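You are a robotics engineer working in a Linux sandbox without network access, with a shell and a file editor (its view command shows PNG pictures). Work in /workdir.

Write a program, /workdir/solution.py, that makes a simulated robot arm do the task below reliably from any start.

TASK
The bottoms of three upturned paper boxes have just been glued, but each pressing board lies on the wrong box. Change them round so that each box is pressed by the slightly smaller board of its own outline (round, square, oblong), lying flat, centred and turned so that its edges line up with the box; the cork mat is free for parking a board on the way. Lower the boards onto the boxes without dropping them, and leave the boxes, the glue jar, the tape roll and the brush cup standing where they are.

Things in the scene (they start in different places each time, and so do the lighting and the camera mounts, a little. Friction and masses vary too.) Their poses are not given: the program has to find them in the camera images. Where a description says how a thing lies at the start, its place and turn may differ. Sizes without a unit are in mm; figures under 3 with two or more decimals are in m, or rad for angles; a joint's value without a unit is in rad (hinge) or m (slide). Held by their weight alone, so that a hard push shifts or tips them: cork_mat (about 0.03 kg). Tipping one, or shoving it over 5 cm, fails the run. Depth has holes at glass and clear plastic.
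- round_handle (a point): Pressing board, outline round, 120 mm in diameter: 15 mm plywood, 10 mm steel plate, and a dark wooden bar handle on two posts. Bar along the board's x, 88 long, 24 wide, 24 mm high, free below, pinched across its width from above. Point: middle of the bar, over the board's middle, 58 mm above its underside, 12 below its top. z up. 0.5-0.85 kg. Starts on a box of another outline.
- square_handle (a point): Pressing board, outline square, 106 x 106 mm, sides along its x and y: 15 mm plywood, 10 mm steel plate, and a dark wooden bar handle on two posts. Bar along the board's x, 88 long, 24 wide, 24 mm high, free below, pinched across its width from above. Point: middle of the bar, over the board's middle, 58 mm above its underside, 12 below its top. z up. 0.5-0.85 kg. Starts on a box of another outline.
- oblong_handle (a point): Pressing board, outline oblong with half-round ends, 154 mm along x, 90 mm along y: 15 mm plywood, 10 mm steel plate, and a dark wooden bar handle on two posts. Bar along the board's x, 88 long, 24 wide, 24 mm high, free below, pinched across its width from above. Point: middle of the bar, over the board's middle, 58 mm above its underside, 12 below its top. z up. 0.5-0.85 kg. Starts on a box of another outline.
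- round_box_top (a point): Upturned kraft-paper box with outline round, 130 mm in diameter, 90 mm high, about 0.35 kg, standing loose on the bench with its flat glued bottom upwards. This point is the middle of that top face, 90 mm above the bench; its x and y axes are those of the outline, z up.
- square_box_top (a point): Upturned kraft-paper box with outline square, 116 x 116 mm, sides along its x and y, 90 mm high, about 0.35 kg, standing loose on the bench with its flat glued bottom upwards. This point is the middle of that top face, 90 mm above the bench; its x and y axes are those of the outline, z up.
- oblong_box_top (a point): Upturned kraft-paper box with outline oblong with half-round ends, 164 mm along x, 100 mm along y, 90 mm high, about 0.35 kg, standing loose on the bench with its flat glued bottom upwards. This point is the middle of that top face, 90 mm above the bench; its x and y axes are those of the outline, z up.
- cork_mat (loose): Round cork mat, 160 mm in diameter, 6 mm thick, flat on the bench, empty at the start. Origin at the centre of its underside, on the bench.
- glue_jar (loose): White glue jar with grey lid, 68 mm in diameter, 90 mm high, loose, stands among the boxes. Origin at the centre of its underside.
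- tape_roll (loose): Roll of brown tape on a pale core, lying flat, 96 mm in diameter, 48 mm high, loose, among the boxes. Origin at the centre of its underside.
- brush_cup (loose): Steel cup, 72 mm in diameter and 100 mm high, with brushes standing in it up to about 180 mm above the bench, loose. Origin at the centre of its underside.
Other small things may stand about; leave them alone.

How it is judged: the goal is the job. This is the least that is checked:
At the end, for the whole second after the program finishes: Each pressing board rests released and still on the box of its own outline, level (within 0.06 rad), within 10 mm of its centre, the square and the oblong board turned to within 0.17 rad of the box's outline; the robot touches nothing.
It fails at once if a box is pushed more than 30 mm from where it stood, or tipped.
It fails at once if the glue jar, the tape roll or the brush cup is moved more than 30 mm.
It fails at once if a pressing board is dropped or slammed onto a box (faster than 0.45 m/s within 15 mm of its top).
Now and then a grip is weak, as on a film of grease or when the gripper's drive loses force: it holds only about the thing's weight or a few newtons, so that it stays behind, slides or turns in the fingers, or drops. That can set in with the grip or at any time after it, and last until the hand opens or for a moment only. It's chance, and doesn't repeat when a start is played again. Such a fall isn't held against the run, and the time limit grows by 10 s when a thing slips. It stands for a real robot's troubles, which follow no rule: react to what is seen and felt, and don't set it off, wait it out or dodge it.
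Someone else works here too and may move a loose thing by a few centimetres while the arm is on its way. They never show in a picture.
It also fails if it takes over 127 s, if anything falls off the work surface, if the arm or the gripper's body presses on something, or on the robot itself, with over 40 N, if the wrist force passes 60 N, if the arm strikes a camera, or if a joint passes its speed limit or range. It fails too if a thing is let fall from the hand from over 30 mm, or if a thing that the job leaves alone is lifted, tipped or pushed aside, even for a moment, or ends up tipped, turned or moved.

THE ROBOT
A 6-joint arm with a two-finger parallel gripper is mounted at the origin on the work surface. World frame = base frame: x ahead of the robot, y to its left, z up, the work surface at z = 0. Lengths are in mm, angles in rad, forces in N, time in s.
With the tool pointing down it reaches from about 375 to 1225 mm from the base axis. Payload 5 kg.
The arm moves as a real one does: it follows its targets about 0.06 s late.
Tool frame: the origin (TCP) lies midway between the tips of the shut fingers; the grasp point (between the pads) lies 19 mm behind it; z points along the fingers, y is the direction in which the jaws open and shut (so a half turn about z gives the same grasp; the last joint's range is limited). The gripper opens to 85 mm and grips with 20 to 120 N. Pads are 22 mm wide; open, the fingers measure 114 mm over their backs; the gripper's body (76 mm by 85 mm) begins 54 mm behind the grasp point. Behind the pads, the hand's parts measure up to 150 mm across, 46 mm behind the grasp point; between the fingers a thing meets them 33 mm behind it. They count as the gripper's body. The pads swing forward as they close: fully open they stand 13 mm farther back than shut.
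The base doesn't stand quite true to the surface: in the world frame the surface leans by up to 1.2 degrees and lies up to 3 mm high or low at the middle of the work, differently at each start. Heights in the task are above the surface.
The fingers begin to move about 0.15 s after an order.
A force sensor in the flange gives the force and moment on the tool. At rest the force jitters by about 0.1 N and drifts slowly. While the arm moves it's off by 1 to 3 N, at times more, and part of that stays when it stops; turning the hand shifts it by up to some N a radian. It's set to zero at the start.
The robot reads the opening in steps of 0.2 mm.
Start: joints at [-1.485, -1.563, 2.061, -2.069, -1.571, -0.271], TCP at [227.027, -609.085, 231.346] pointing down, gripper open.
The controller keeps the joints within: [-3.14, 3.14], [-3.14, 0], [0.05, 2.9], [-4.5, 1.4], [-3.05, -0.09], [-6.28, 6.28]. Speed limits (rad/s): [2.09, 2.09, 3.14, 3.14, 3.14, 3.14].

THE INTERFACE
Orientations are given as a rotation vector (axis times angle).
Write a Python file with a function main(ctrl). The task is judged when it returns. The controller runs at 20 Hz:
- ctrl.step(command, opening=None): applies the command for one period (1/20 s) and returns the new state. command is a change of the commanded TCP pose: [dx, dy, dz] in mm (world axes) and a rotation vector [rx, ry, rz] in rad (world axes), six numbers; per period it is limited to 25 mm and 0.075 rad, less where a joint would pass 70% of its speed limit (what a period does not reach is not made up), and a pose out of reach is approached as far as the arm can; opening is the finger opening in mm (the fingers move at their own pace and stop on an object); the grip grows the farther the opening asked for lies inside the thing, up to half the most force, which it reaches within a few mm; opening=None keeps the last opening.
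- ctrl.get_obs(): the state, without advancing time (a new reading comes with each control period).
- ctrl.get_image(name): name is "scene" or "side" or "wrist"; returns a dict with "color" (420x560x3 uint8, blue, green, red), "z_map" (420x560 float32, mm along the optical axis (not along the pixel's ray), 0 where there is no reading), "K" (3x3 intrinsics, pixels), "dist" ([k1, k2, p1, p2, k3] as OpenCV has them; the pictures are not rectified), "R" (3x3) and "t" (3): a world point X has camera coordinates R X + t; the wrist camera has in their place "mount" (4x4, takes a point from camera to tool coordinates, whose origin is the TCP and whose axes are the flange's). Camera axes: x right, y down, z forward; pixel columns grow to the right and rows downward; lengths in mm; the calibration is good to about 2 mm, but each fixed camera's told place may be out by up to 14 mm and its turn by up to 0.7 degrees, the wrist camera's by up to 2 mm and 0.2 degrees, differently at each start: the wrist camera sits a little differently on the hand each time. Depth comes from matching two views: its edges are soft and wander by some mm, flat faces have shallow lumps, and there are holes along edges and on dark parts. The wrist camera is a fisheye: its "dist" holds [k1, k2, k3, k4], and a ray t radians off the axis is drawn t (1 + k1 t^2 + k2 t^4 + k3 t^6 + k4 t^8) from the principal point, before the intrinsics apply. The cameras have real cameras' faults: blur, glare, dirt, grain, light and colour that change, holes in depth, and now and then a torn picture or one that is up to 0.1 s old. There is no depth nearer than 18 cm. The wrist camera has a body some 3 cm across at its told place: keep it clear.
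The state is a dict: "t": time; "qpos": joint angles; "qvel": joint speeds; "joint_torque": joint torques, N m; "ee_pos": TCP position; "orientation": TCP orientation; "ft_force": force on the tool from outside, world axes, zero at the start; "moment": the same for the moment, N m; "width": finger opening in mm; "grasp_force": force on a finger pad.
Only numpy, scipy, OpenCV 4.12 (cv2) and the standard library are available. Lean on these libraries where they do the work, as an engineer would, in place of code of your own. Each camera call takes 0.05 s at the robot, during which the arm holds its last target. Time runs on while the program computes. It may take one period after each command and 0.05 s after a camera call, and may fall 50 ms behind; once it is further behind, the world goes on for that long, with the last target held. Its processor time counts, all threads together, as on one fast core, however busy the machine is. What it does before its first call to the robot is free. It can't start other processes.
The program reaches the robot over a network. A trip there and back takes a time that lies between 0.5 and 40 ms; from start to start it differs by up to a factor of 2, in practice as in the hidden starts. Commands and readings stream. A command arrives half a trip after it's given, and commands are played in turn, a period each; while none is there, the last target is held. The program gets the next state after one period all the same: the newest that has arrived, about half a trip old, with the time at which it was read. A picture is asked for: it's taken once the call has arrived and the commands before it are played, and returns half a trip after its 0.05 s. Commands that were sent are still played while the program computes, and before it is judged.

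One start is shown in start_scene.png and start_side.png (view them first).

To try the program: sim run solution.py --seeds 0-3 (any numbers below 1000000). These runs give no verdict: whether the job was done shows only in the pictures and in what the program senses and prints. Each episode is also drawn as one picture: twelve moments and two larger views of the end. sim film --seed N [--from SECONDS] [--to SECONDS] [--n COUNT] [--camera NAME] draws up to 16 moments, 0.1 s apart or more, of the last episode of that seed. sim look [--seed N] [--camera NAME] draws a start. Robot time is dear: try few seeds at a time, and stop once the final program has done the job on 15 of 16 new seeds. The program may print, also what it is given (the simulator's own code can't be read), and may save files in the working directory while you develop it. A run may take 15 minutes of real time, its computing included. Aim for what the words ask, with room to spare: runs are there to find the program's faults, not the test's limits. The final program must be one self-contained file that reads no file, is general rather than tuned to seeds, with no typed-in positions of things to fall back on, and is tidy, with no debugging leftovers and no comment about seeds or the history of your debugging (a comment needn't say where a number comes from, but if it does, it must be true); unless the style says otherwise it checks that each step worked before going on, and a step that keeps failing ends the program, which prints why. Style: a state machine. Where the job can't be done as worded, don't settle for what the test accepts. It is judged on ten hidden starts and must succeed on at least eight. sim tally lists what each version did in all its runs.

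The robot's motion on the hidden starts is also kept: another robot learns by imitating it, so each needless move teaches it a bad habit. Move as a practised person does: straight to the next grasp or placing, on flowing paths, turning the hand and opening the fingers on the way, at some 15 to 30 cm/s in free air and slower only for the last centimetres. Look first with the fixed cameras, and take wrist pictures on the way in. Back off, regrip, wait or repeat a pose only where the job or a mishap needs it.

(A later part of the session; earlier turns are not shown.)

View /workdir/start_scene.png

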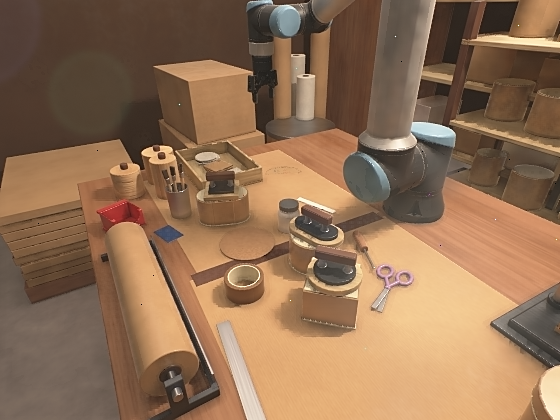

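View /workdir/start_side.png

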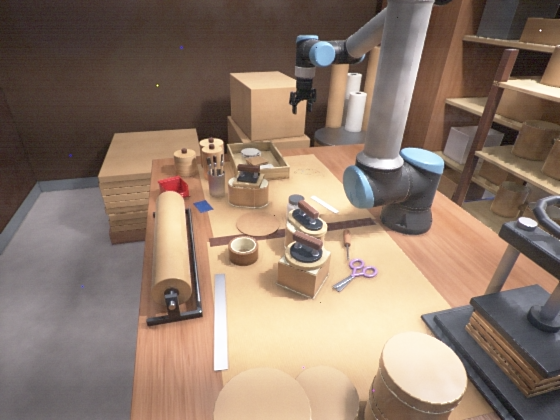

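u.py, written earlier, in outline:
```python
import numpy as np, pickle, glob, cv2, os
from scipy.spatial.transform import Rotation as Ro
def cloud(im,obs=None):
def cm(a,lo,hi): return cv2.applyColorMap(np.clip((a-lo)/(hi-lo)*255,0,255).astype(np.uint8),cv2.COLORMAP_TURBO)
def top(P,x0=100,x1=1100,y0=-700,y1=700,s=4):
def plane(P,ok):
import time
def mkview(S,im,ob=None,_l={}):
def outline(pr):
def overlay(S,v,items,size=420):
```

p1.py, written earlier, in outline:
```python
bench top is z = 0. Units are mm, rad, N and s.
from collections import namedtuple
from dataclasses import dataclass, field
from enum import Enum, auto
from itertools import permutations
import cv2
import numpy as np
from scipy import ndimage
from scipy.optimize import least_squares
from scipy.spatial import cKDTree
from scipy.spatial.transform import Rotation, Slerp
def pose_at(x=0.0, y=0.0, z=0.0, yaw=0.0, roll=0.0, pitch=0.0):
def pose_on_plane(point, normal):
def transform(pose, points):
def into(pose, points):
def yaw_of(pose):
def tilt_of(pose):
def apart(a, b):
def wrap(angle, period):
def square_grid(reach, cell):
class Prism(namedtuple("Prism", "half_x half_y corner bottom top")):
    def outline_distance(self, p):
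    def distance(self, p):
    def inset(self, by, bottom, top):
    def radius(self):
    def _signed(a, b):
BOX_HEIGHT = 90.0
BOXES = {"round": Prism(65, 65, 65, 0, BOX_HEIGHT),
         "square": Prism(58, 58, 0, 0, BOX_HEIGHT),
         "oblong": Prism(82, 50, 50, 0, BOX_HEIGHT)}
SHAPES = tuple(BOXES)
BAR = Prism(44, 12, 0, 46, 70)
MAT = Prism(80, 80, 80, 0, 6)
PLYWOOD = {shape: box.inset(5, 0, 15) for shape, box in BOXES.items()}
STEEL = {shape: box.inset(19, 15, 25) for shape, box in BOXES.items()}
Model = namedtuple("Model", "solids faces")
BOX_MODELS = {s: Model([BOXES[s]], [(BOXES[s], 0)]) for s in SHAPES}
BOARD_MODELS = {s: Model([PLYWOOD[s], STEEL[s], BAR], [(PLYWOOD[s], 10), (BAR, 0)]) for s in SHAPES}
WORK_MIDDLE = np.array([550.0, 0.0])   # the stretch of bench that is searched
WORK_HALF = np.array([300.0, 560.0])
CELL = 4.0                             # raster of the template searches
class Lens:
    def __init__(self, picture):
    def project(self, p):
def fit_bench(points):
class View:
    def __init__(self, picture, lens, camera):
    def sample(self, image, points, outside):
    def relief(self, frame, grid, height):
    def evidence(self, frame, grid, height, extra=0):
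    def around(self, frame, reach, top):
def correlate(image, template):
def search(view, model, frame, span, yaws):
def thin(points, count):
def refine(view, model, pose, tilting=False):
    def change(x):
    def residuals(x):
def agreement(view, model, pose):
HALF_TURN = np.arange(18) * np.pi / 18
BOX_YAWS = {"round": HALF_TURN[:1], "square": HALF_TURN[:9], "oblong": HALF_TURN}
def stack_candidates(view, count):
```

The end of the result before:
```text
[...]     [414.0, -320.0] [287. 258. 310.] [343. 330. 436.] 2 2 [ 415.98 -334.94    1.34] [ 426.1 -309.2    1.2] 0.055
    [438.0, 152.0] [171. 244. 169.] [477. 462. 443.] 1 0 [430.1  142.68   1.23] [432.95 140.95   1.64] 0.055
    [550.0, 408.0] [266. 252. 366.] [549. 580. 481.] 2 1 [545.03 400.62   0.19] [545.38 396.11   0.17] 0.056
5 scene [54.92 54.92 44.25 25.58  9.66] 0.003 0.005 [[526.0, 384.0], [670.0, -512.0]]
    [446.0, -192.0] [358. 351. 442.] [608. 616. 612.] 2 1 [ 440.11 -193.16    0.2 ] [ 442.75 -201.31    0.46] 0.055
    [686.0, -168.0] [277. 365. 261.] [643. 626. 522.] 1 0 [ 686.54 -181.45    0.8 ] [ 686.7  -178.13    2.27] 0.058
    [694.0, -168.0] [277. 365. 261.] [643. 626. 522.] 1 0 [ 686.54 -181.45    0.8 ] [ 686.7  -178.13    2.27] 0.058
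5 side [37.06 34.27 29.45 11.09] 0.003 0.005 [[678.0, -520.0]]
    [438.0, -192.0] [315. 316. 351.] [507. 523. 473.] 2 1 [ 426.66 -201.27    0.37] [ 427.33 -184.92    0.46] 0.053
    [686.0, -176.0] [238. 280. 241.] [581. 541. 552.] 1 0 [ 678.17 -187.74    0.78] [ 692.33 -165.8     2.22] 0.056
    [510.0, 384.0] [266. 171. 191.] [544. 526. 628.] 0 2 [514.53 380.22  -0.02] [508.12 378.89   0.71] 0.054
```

```bash
cd /workdir; cat > t2.py <<'E'
from u import *
import p1 as S
L={3:[(619,-153,0),(425,141,1)],4:[(415,-315,0),(424,150,1)],5:[(440,-193,2),(686,-181,1)]}
o=[]
for s in L:
    d,log=pickle.load(open('data/w%d.pkl'%s,'rb'))
    for x,y,k in L[s]:
      print(s,x,y)
      for n,(im,ob,_) in enumerate(d):
        v=mkview(S,im,ob);xy=(x,y)
        b=[S.search(v,S.BOX_MODELS[k],S.pose_at(*xy),36,S.BOX_YAWS[k]) for k in S.SHAPES]
        e=[S.search(v,S.BOARD_MODELS[k],S.pose_at(*xy,90),36,S.HALF_TURN) for k in S.SHAPES]
        i=k;j=(k+2)%3
        if e[j][1]<250:continue
        mb,md=S.BOX_MODELS[S.SHAPES[i]],S.BOARD_MODELS[S.SHAPES[j]]
        t=time.time();pb=S.refine(v,mb,b[i][0]);pd=S.refine(v,md,e[j][0]);t=time.time()-t
        print('   ',n,np.round([x[1] for x in b]),np.round([x[1] for x in e]),np.r_[pb[:2,3],S.yaw_of(pb)],np.r_[pd[:2,3],S.yaw_of(pd)],'%.3f'%t,np.r_[S.agreement(v,mb,pb)],np.r_[S.agreement(v,md,pd)])
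        o.append(overlay(S,v,[(mb,pb),(md,pd)],380))
sheet(o,5,'a.png')
E
OMP_NUM_THREADS=1 python3 t2.py
```

View /workdir/a.png

```text
3 619 -153
    0 [224. 165. 202.] [332. 348. 420.] [ 614.37 -159.65    0.12] [ 611.22 -157.27    0.89] 0.011 [0.09 0.  ] [0.56 0.   0.   0.  ]
    1 [226. 146. 191.] [397. 395. 524.] [ 621.64 -149.07    0.12] [ 619.29 -146.48    0.9 ] 0.009 [0.1 0. ] [0.57 0.82 0.   0.01]
    2 [146.  84. 129.] [391. 391. 528.] [ 615.52 -159.33    0.04] [ 612.56 -156.15    0.92] 0.010 [0.12 0.  ] [0.58 0.86 0.   0.01]
    3 [85. 51. 43.] [354. 347. 526.] [ 621.24 -145.57   -0.2 ] [ 615.58 -143.97    0.87] 0.013 [0.11 0.  ] [0.59 0.93 0.   0.  ]
    4 [82. 39. 28.] [255. 240. 408.] [ 619.85 -158.14    0.12] [ 614.65 -156.24    0.87] 0.014 [0.09 0.  ] [0.51 0.35 0.   0.  ]
3 425 141
    5 [ 74. 170.  -3.] [402. 370. 261.] [423.04 141.29   0.04] [420.74 136.16   1.89] 0.013 [0.09 0.  ] [0.5  0.66 0.   0.1 ]
4 415 -315
    1 [110.  66.  86.] [344. 329. 506.] [ 422.81 -309.7     0.09] [ 417.65 -308.57    1.21] 0.011 [0.13 0.01] [0.56 0.83 0.   0.02]
    2 [113.  54.  45.] [355. 330. 529.] [ 414.77 -320.71   -0.04] [ 409.75 -319.81    1.21] 0.011 [0.13 0.  ] [0.58 0.86 0.   0.04]
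    3 [176. 142. 175.] [362. 343. 525.] [ 416.34 -308.91   -0.08] [ 411.28 -309.39    1.2 ] 0.011 [0.13 0.01] [0.6  0.82 0.   0.09]
4 424 150
    5 [ 54. 127.  -3.] [447. 399. 313.] [430.84 149.74   1.27] [432.18 150.94   1.53] 0.015 [0.05 0.  ] [0.54 0.82 0.01 0.08]
5 440 -193
    2 [ 93.  77. 207.] [308. 357. 266.] [ 430.3  -192.79    0.2 ] [ 436.42 -197.17    0.47] 0.012 [0.16 0.  ] [0.47 0.41 0.   0.02]
    3 [ 33.  10. 111.] [402. 476. 308.] [ 431.53 -181.03    0.26] [ 437.38 -185.19    0.47] 0.015 [0.12 0.01] [0.63 0.7  0.   0.01]
    4 [147. 111. 182.] [423. 480. 335.] [ 431.59 -195.09    0.27] [ 436.7  -198.22    0.47] 0.013 [0.14 0.  ] [0.61 0.7  0.   0.04]
5 686 -181
    0 [148. 253. 137.] [647. 598. 559.] [ 680.2  -181.94    0.8 ] [ 681.59 -176.45    2.26] 0.009 [0.12 0.  ] [0.77 0.78 0.   0.  ]
    1 [138. 230. 119.] [480. 427. 357.] [ 688.59 -173.78    0.8 ] [ 689.26 -166.49    2.25] 0.011 [0.11 0.  ] [0.58 0.62 0.   0.02]
    2 [112. 193. 103.] [444. 397. 324.] [ 680.18 -183.49    0.8 ] [ 680.98 -176.06    2.23] 0.012 [0.1 0. ] [0.5  0.84 0.   0.  ]
    3 [28. 71.  4.] [429. 359. 283.] [ 681.92 -171.2     0.78] [ 682.54 -165.23    2.22] 0.011 [0.07 0.  ] [0.49 0.74 0.   0.  ]
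    4 [ 71. 135.  56.] [359. 302. 252.] [ 680.24 -181.06    0.78] [ 681.78 -177.72    2.3 ] 0.012 [0.06 0.  ] [0.52 0.02 0.   0.  ]
```

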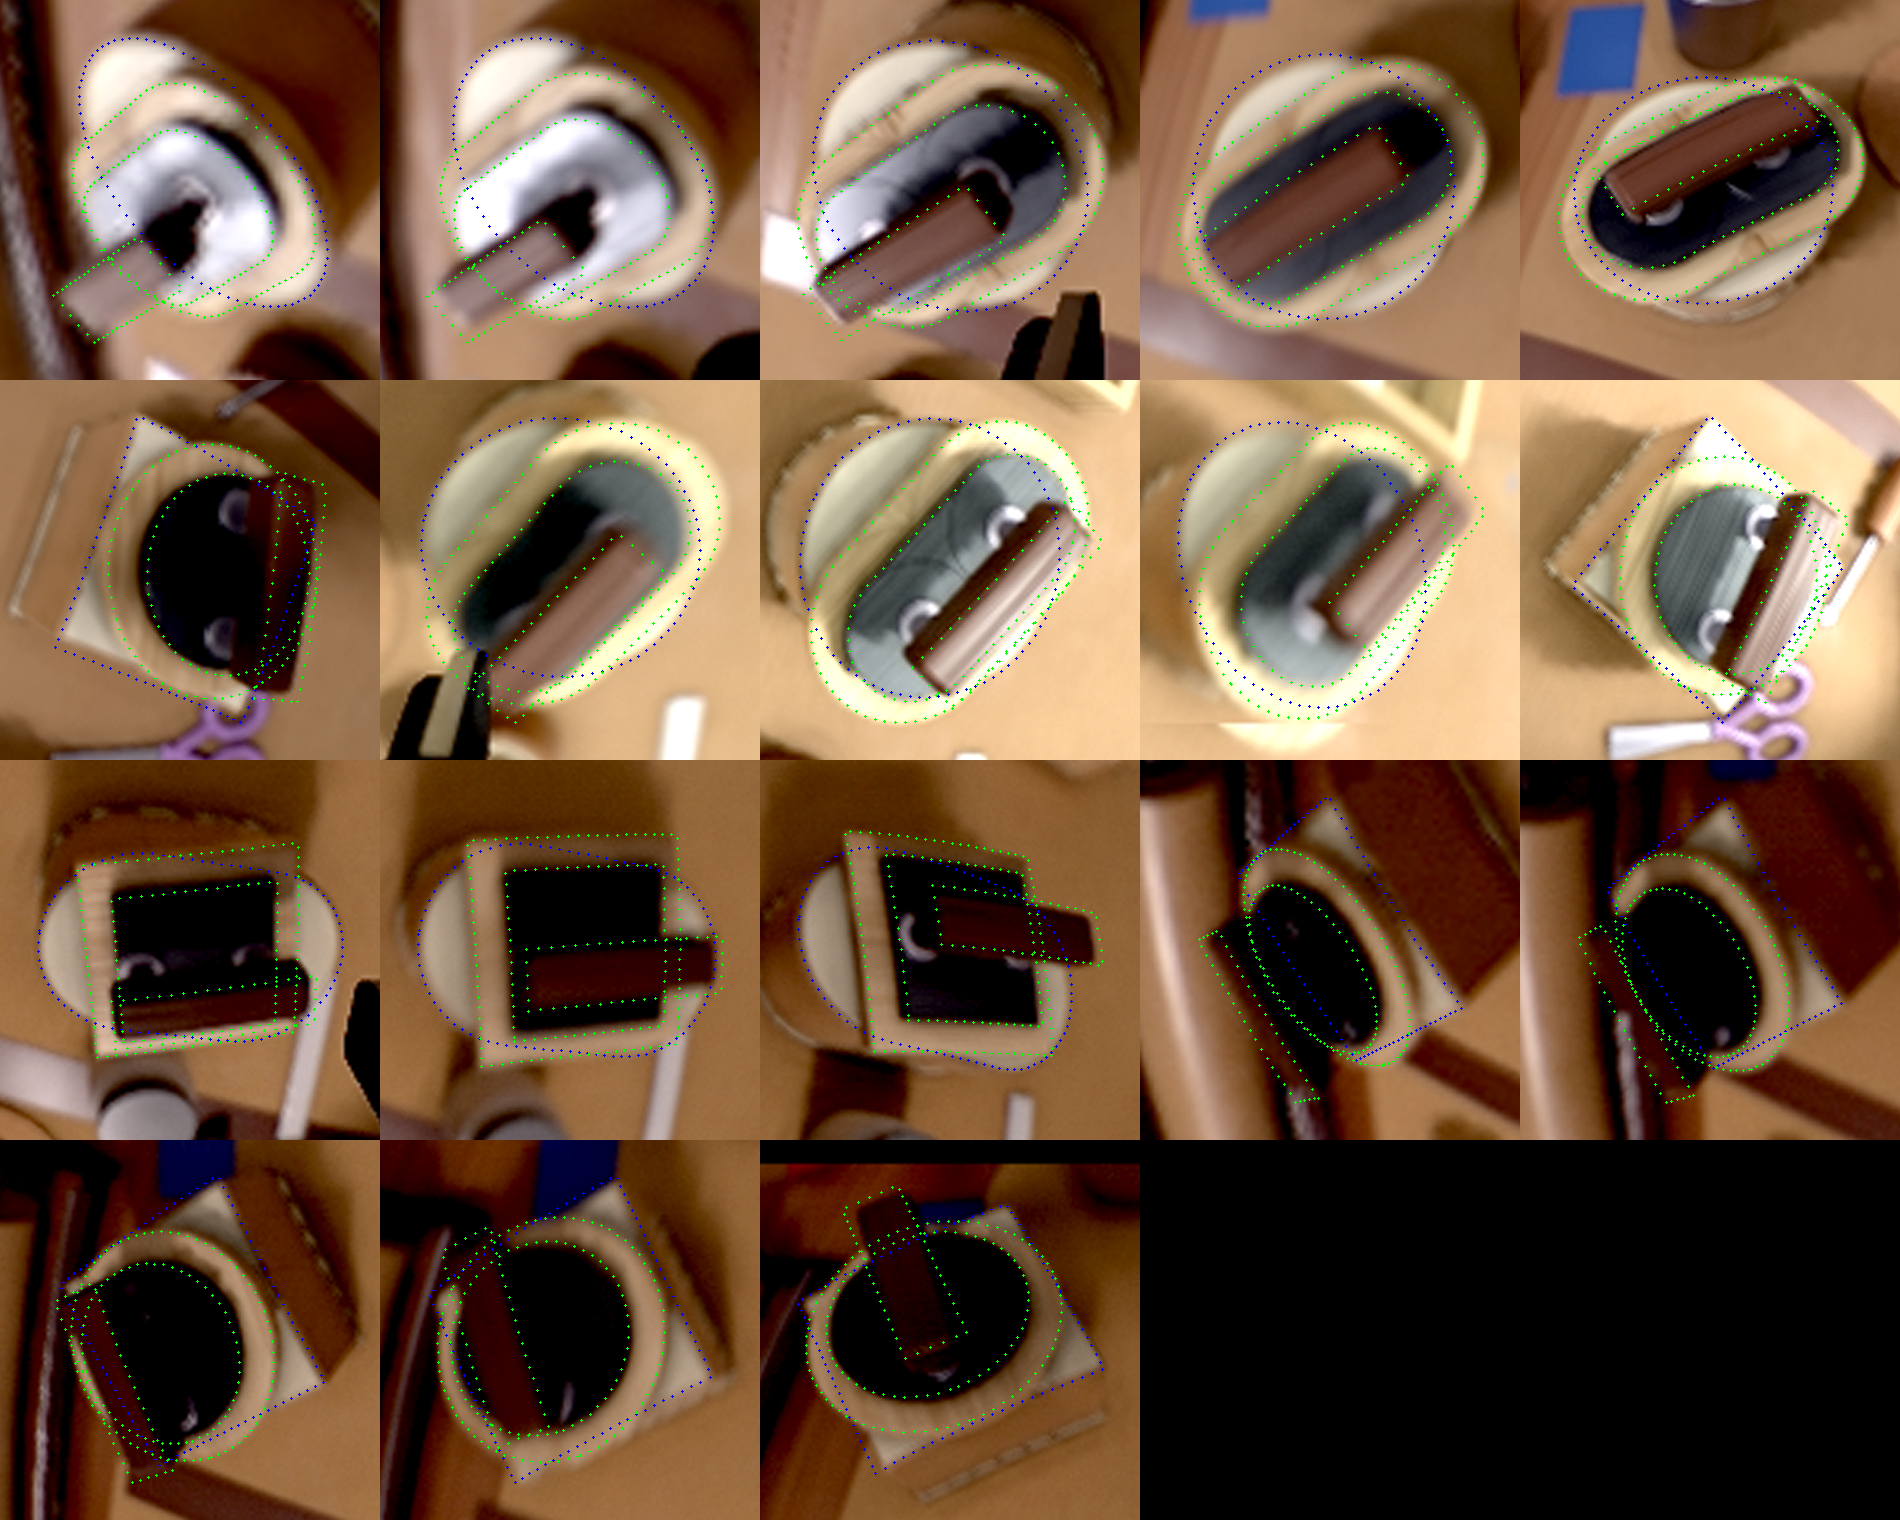

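```bash
cd /workdir; cat > t3.py <<'E'
from u import *
import p1 as S
o=[]
for s in range(6):
    f=pickle.load(open('data/s%d.pkl'%s,'rb'));tot=0;r=[]
    fr=S.pose_at(*S.WORK_MIDDLE);g=S.square_grid(560,5)[50:-50];rad=np.linalg.norm(S.square_grid(110,5),axis=2)
    for n in('scene','side'):
        v=mkview(S,f[n][0]);rel=v.relief(fr,g,3)
        tall=cv2.dilate((abs(rel)>14).astype(np.uint8),np.ones((5,5)))>0
        d=np.linalg.norm(np.dstack([g+S.WORK_MIDDLE,0*rel.clip(0,0)])[...,:2]-v.camera[:2,3],axis=2);d=np.hypot(d,v.camera[2,3])
        e=np.where(tall|np.isnan(rel),0,np.clip(rel/3,-1,1))*np.minimum((900/d)**2,1);tot=tot+e
        r.append(cm(e,-1,1))
        if n=='scene':r.append(v.sample(v.color,S.transform(fr,np.dstack([g,np.full(g.shape[:2],6)])),0))
    k=(rad<78)/(rad<78).sum()-.4*((rad>84)&(rad<105))/((rad>84)&(rad<105)).sum()
    sc=cv2.filter2D(tot,-1,k);r.append(cm(sc,-.8,.8))
    pk=(sc==S.ndimage.maximum_filter(sc,25));od=np.argsort(-sc[pk])[:3];print(s,(g[pk][od]+S.WORK_MIDDLE).tolist(),sc[pk][od])
    o.append(cv2.resize(np.hstack(r),None,fx=2,fy=2))
cv2.imwrite('b.png',np.vstack(o))
E
python3 t3.py
cat > probe3.py <<'E'
import numpy as np, pickle
from scipy.spatial.transform import Rotation as Ro
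def main(ctrl):
    o=ctrl.get_obs(); p=o['ee_pos'].copy(); M=Ro.from_rotvec(o['orientation']).as_matrix(); yaw=np.arctan2(M[1,0],M[0,0])
    d=[];log=[]
    def st(c,op=None):
        nonlocal p
        o=ctrl.step(c,op);p=p+c[:3];log.append((o['t'],p[2],o['ee_pos'][2],*o['ft_force'],*o['moment'],o['width'],o['grasp_force']));return o
    def go(q,y,n,op=None,cam='wrist'):
        nonlocal yaw
        s=np.linspace(0,1,n+1); s=s*s*(3-2*s); dp=np.array(q)-p
        for ds in np.diff(s): st(np.r_[dp*ds,0,0,(y-yaw)*ds],op)
        yaw=y
        for _ in range(4): st(np.zeros(6))
        d.append((ctrl.get_image(cam),ctrl.get_obs()))
    y=0.47;c=np.array([436.7,-200]);ex=np.array([np.cos(y),np.sin(y)]);ey=np.array([-ex[1],ex[0]])
    go([*c,265],y,50);go([*c,225],y,10);go([*c,225],y,10,60);go([*c,122],y,20);go([*c,122],y,16,10)
    go([*c,165],y,12);go([*c,165],y,1,cam='scene');go([*(c-ex*80),165],y,14);go([*(c+ey*150),195],y,22);go([*(c-ey*150),195],y,30);go([*c,128],y,30)
    f0=ctrl.get_obs()['ft_force'][2]
    for i in range(20):
        if st(np.r_[0,0,-.6,0,0,0])['ft_force'][2]>f0+3:break
    for i in range(6):st(np.zeros(6))
    for i in range(12):st(np.zeros(6),60)
    go([*c,225],y,20)
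    pickle.dump((d,log),open('/workdir/data/g5.pkl','wb'))
E
sim run probe3.py --seeds 5
cat > v5.py <<'E'
from u import *
d,log=pickle.load(open('data/g5.pkl','rb'));o=[]
for im,ob in d:
    P=cloud(im,ob);h=cm(P[...,2],-20,200);h[im['z_map']==0]=0;o.append(cv2.resize(np.hstack([(255*(im['color']/255)**.6).astype(np.uint8),h]),None,fx=.65,fy=.65))
sheet(o,3,'a.png');np.set_printoptions(threshold=99999);L=np.array(log);print(L[66:76]);print(L[104:150]);print(L[-56:-22])
E
python3 v5.py
```

View /workdir/a.png

View /workdir/b.png

```text
0 [[490.0, 135.0], [490.0, 340.0], [860.0, 225.0]] [0.93 0.26 0.2 ]
1 [[610.0, 365.0], [860.0, 230.0], [610.0, 560.0]] [1.33 0.3  0.23]
2 [[435.0, -205.0], [330.0, 255.0], [860.0, 235.0]] [0.43 0.3  0.25]
3 [[860.0, 235.0], [485.0, -305.0], [500.0, 395.0]] [0.32 0.32 0.3 ]
4 [[565.0, -205.0], [860.0, 225.0], [550.0, 390.0]] [0.59 0.26 0.23]
5 [[485.0, 80.0], [510.0, 370.0], [860.0, 230.0]] [0.92 0.34 0.3 ]
seed 5: ran (17.91 s)
  peaks (forces smoothed over 0.04 s; joint_speed as a share of its limit): {'wrist_N': 19.94, 'joint_speed': 0.25}
seed 5 drawn, picture: /workdir/pics/film_10_5.png
1 run
[[  3.42 225.   224.76  -2.29  -4.9    0.05  -0.28   0.11   0.23  85.32   0.  ]
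 [  3.47 225.   224.87  -2.08  -4.95  -0.13  -0.3    0.12   0.21  85.32   0.  ]
 [  3.6  225.   224.99  -2.09  -4.93  -0.18  -0.32   0.1    0.21  85.32   0.  ]
 [  3.65 225.   225.    -1.92  -4.84  -0.25  -0.32   0.1    0.21  85.32   0.  ]
 [  3.7  225.   224.99  -1.88  -4.87  -0.13  -0.31   0.09   0.23  85.32   0.  ]
 [  3.75 225.   225.01  -1.82  -4.93  -0.14  -0.31   0.1    0.22  84.06   0.  ]
 [  3.8  225.   225.    -1.92  -5.    -0.07  -0.3    0.13   0.22  77.76   0.  ]
 [  3.85 225.   224.98  -2.1   -5.14  -0.19  -0.31   0.12   0.22  70.92   0.  ]
 [  3.9  225.   224.99  -2.07  -5.    -0.33  -0.3    0.12   0.22  63.9    0.  ]
 [  3.95 225.   225.    -2.13  -5.    -0.19  -0.31   0.11   0.21  60.12   0.  ]]
[[  5.48 122.   121.82  -1.63  -5.22  -0.3   -0.32   0.09   0.22  59.94   0.  ]
 [  5.53 122.   121.91  -1.51  -5.13  -0.18  -0.32   0.11   0.21  59.94   0.  ]
 [  5.67 122.   121.98  -1.64  -5.16  -0.15  -0.33   0.09   0.21  59.94   0.  ]
 [  5.72 122.   121.99  -1.73  -5.09  -0.03  -0.33   0.09   0.21  59.94   0.  ]
 [  5.77 122.   122.    -1.64  -5.15  -0.14  -0.31   0.09   0.2   59.94   0.  ]
 [  5.82 122.   122.    -1.68  -5.47  -0.06  -0.31   0.09   0.22  58.68   0.  ]
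 [  5.87 122.   122.    -1.43  -5.2   -0.12  -0.32   0.08   0.22  51.66   0.  ]
 [  5.92 122.   122.01  -1.5   -5.24  -0.19  -0.33   0.08   0.22  44.28   0.  ]
 [  5.97 122.   122.    -1.58  -5.21  -0.2   -0.31   0.07   0.22  36.72   0.  ]
 [  6.02 122.   122.    -7.02   2.08  10.98   2.15   1.74   0.23  29.34   5.72]
 [  6.07 122.   122.09  -1.37  -4.69   6.15   0.52   0.45   0.24  23.22  59.34]
 [  6.12 122.   122.19  -1.69  -4.91   4.32   0.23   0.38   0.25  23.22  58.75]
 [  6.17 122.   122.19  -1.72  -4.82   4.45   0.26   0.41   0.24  23.22  58.76]
 [  6.22 122.   122.19  -1.71  -4.85   4.52   0.26   0.4    0.24  23.22  58.76]
 [  6.27 122.   122.18  -1.69  -4.77   4.48   0.29   0.41   0.26  23.22  58.77]
 [  6.32 122.   122.19  -1.89  -4.8    4.39   0.27   0.42   0.25  23.22  58.77]
 [  6.37 122.   122.18  -1.8   -4.68   4.44   0.29   0.41   0.25  23.22  58.76]
 [  6.42 122.   122.2   -1.76  -4.7    4.5    0.29   0.41   0.23  23.22  58.76]
 [  6.47 122.   122.2   -1.73  -4.94   4.43   0.28   0.42   0.24  23.22  58.76]
 [  6.52 122.   122.17  -1.78  -4.77   4.48   0.27   0.41   0.26  23.22  58.76]
 [  6.57 122.   122.2   -1.71  -4.69   4.44   0.27   0.4    0.26  23.22  58.76]
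 [  6.62 122.   122.2   -1.81  -4.92   4.4    0.29   0.41   0.24  23.22  58.76]
 [  6.75 122.85 122.2   -1.52  -5.1    4.37   0.26   0.37   0.25  23.22  58.76]
 [  6.8  125.19 122.41  -0.79  -5.31  -3.73  -0.19  -0.09   0.2   23.22  58.79]
 [  6.85 128.72 123.36  -1.2   -4.42  -8.18  -0.28   0.13   0.22  23.22  59.06]
 [  6.9  133.15 125.79  -1.84  -4.57  -8.19  -0.3    0.12   0.22  23.22  59.06]
 [  6.95 138.17 129.5   -1.29  -3.99  -8.    -0.28   0.08   0.2   23.22  59.05]
 [  7.   143.5  134.13  -1.09  -4.59  -6.9   -0.3    0.1    0.21  23.22  59.05]
 [  7.05 148.83 139.25  -1.56  -4.62  -6.27  -0.28   0.09   0.2   23.22  59.05]
 [  7.1  153.85 144.62  -2.39  -5.06  -6.3   -0.28   0.08   0.2   23.22  59.05]
 [  7.15 158.28 149.88  -3.14  -4.68  -5.81  -0.3    0.11   0.23  23.22  59.05]
 [  7.2  161.81 154.75  -2.91  -3.98  -5.47  -0.28   0.12   0.22  23.22  59.06]
 [  7.25 164.15 158.96  -1.81  -5.56  -4.7   -0.3    0.14   0.21  23.22  59.06]
 [  7.3  165.   162.16  -2.2   -4.95  -5.29  -0.28   0.14   0.22  23.22  59.06]
 [  7.35 165.   164.1   -1.86  -4.69  -5.08  -0.28   0.11   0.21  23.22  59.05]
 [  7.4  165.   164.74  -1.58  -5.26  -5.54  -0.31   0.09   0.21  23.22  59.05]
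 [  7.45 165.   164.75  -1.95  -5.1   -6.37  -0.31   0.1    0.21  23.22  59.05]
 [  7.5  165.   164.62  -1.49  -4.79  -6.33  -0.28   0.1    0.2   23.22  59.06]
 [  7.63 165.   164.53  -1.73  -4.71  -6.31  -0.28   0.09   0.2   23.22  59.05]
 [  7.68 165.   164.52  -1.94  -4.72  -6.42  -0.26   0.11   0.22  23.22  59.06]
 [  7.73 165.   164.52  -1.72  -4.55  -6.48  -0.3    0.12   0.23  23.22  59.05]
 [  7.78 165.   164.52  -1.61  -4.92  -6.46  -0.3    0.1    0.22  23.22  59.06]
 [  7.83 165.   164.52  -1.79  -4.7   -6.28  -0.3    0.1    0.21  23.22  59.05]
 [  7.97 165.   164.52  -1.29  -4.5   -6.48  -0.26   0.07   0.21  23.22  59.05]
 [  8.02 165.   164.53  -0.45  -3.77  -6.39  -0.21  -0.09   0.19  23.22  59.05]
 [  8.07 165.   164.53   0.21  -4.19  -6.02  -0.16  -0.11   0.18  23.22  59.05]]
[[ 13.68 128.   127.47  -1.81  -4.9   -6.06  -0.26   0.15   0.23  23.22  59.07]
 [ 13.72 128.   127.5   -1.58  -4.96  -5.93  -0.31   0.11   0.22  23.22  59.07]
 [ 13.78 128.   127.54  -1.53  -5.14  -5.79  -0.31   0.1    0.21  23.22  59.07]
 [ 13.91 127.4  127.55  -1.57  -5.07  -5.77  -0.27   0.13   0.22  23.22  59.07]
 [ 13.96 126.8  127.35  -1.43  -4.98  -5.48  -0.29   0.11   0.21  23.22  59.07]
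 [ 14.01 126.2  126.82  -1.52  -4.87  -5.33  -0.28   0.12   0.21  23.22  59.07]
 [ 14.06 125.6  126.19  -1.77  -5.2   -6.06  -0.3    0.12   0.23  23.22  59.07]
 [ 14.11 125.   125.59  -2.16  -4.68  -5.79  -0.29   0.13   0.21  23.22  59.07]
 [ 14.16 124.4  124.97  -2.18  -4.87  -5.74  -0.28   0.13   0.22  23.22  59.07]
 [ 14.21 123.8  124.37  -1.69  -4.56  -5.58  -0.29   0.1    0.2   23.22  59.07]
 [ 14.26 123.2  123.78  -1.58  -4.75  -6.2   -0.28   0.12   0.2   23.22  59.07]
 [ 14.31 122.6  123.17  -1.45  -4.66  -6.01  -0.28   0.09   0.19  23.22  59.07]
 [ 14.36 122.   122.58  -1.75  -4.87  -5.87  -0.28   0.12   0.2   23.22  59.07]
 [ 14.41 121.4  122.14  -4.34  -4.53   6.05   0.35   1.11   0.27  23.22  61.11]
 [ 14.46 121.4  122.02  -7.42  -0.67  20.34   1.57   1.99   0.25  23.22  63.16]
 [ 14.51 121.4  122.03  -7.27  -0.69  19.5    1.58   1.96   0.25  23.22  63.13]
 [ 14.56 121.4  122.02  -7.17  -0.96  18.56   1.55   1.92   0.26  23.22  62.96]
 [ 14.61 121.4  122.03  -6.76  -1.23  17.42   1.43   1.82   0.24  23.22  62.83]
 [ 14.66 121.4  122.05  -6.61  -1.51  17.19   1.4    1.76   0.24  23.22  62.78]
 [ 14.71 121.4  122.05  -6.53  -1.46  17.11   1.37   1.75   0.24  23.22  62.76]
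 [ 14.76 121.4  122.04  -6.48  -1.73  17.16   1.34   1.74   0.25  23.22  62.76]
 [ 14.81 121.4  122.04  -6.59  -1.56  16.93   1.36   1.73   0.24  23.22  62.76]
 [ 14.86 121.4  122.03  -6.49  -1.57  16.78   1.36   1.74   0.26  23.22  62.76]
 [ 14.91 121.4  121.99  -2.18  -4.92  -0.24  -0.29   0.14   0.23  24.66   0.02]
 [ 14.96 121.4  121.61  -2.04  -4.68   0.35  -0.28   0.16   0.21  31.68   0.  ]
 [ 15.01 121.4  121.46  -2.17  -4.76   0.54  -0.31   0.16   0.23  39.06   0.  ]
 [ 15.06 121.4  121.42  -2.37  -4.91   0.27  -0.3    0.16   0.21  46.44   0.  ]
 [ 15.11 121.4  121.41  -2.27  -4.99   0.32  -0.31   0.14   0.21  53.82   0.  ]
 [ 15.16 121.4  121.39  -2.29  -4.99   0.41  -0.3    0.14   0.22  59.58   0.  ]
 [ 15.21 121.4  121.4   -2.25  -5.01   0.22  -0.31   0.16   0.23  59.94   0.  ]
 [ 15.26 121.4  121.38  -2.35  -5.03   0.3   -0.3    0.14   0.2   59.94   0.  ]
 [ 15.31 121.4  121.39  -2.27  -5.02   0.21  -0.33   0.15   0.23  59.94   0.  ]
 [ 15.36 122.15 121.4   -2.22  -5.07   0.2   -0.32   0.12   0.22  59.94   0.  ]
 [ 15.41 124.3  121.65  -2.17  -5.13  -0.25  -0.31   0.13   0.22  59.94   0.  ]]
```

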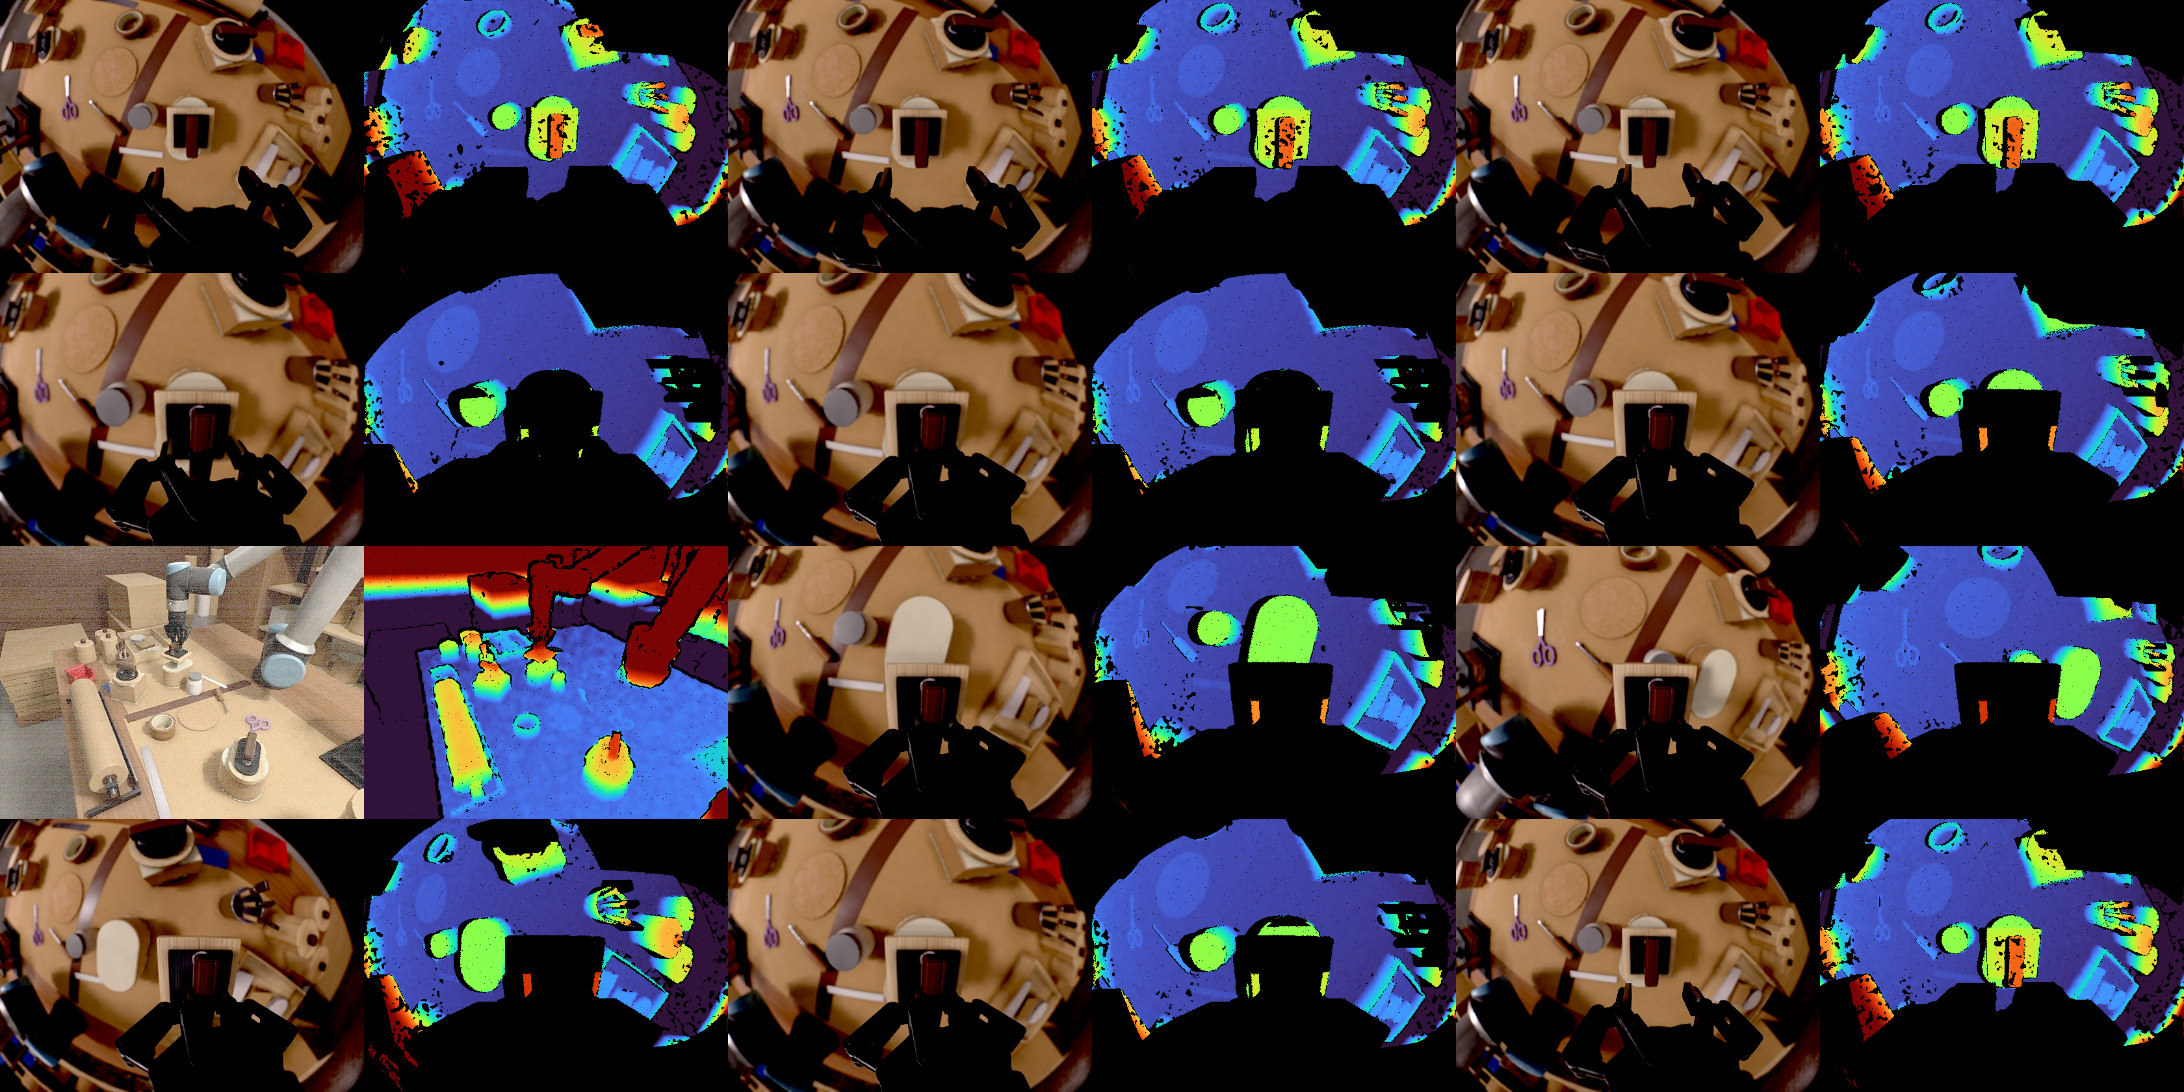

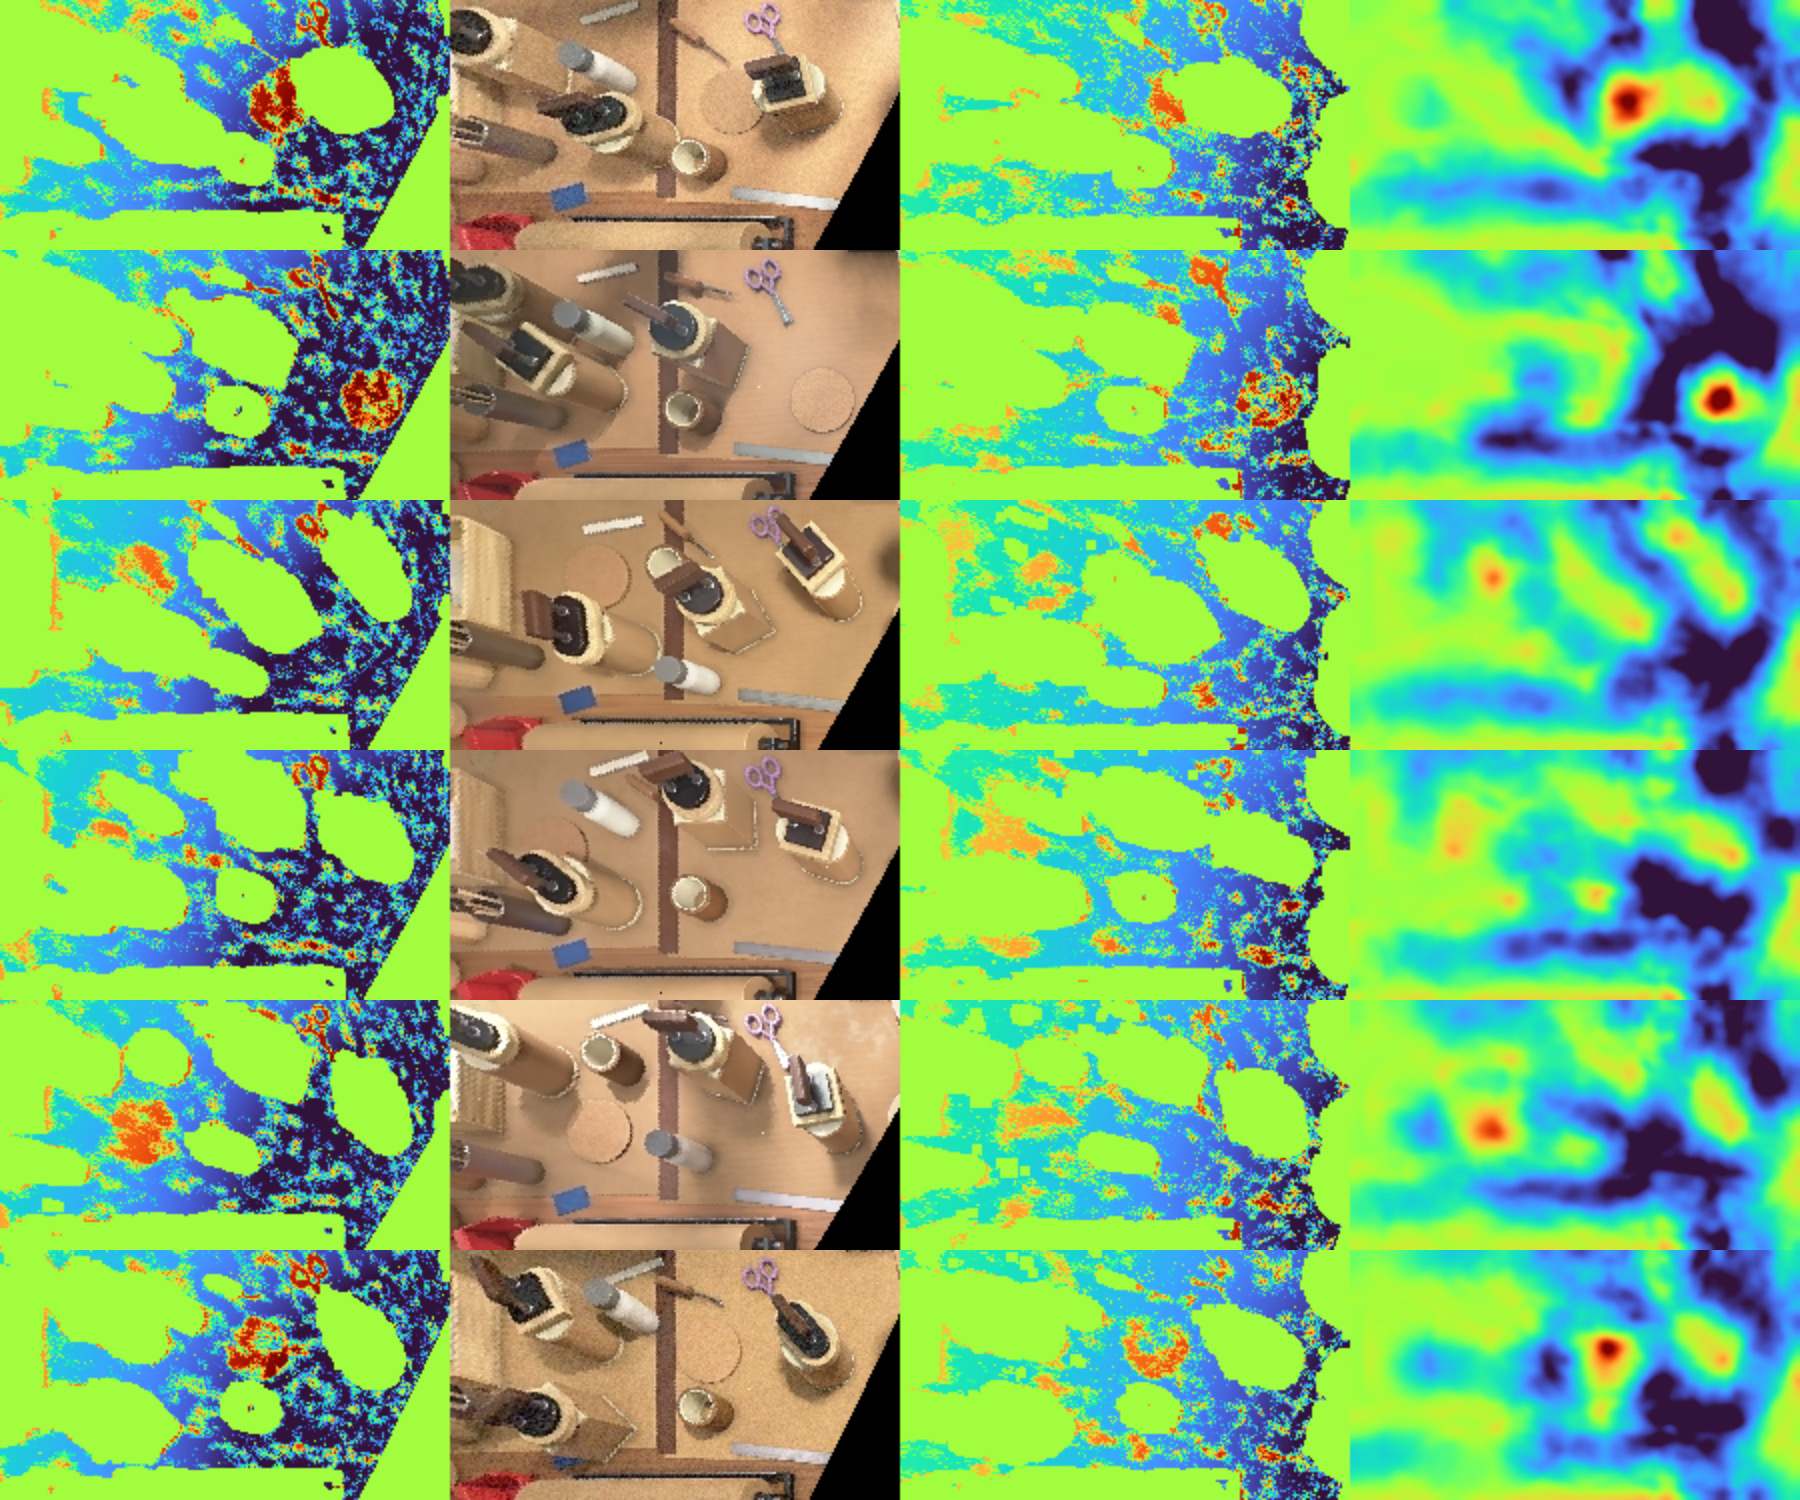

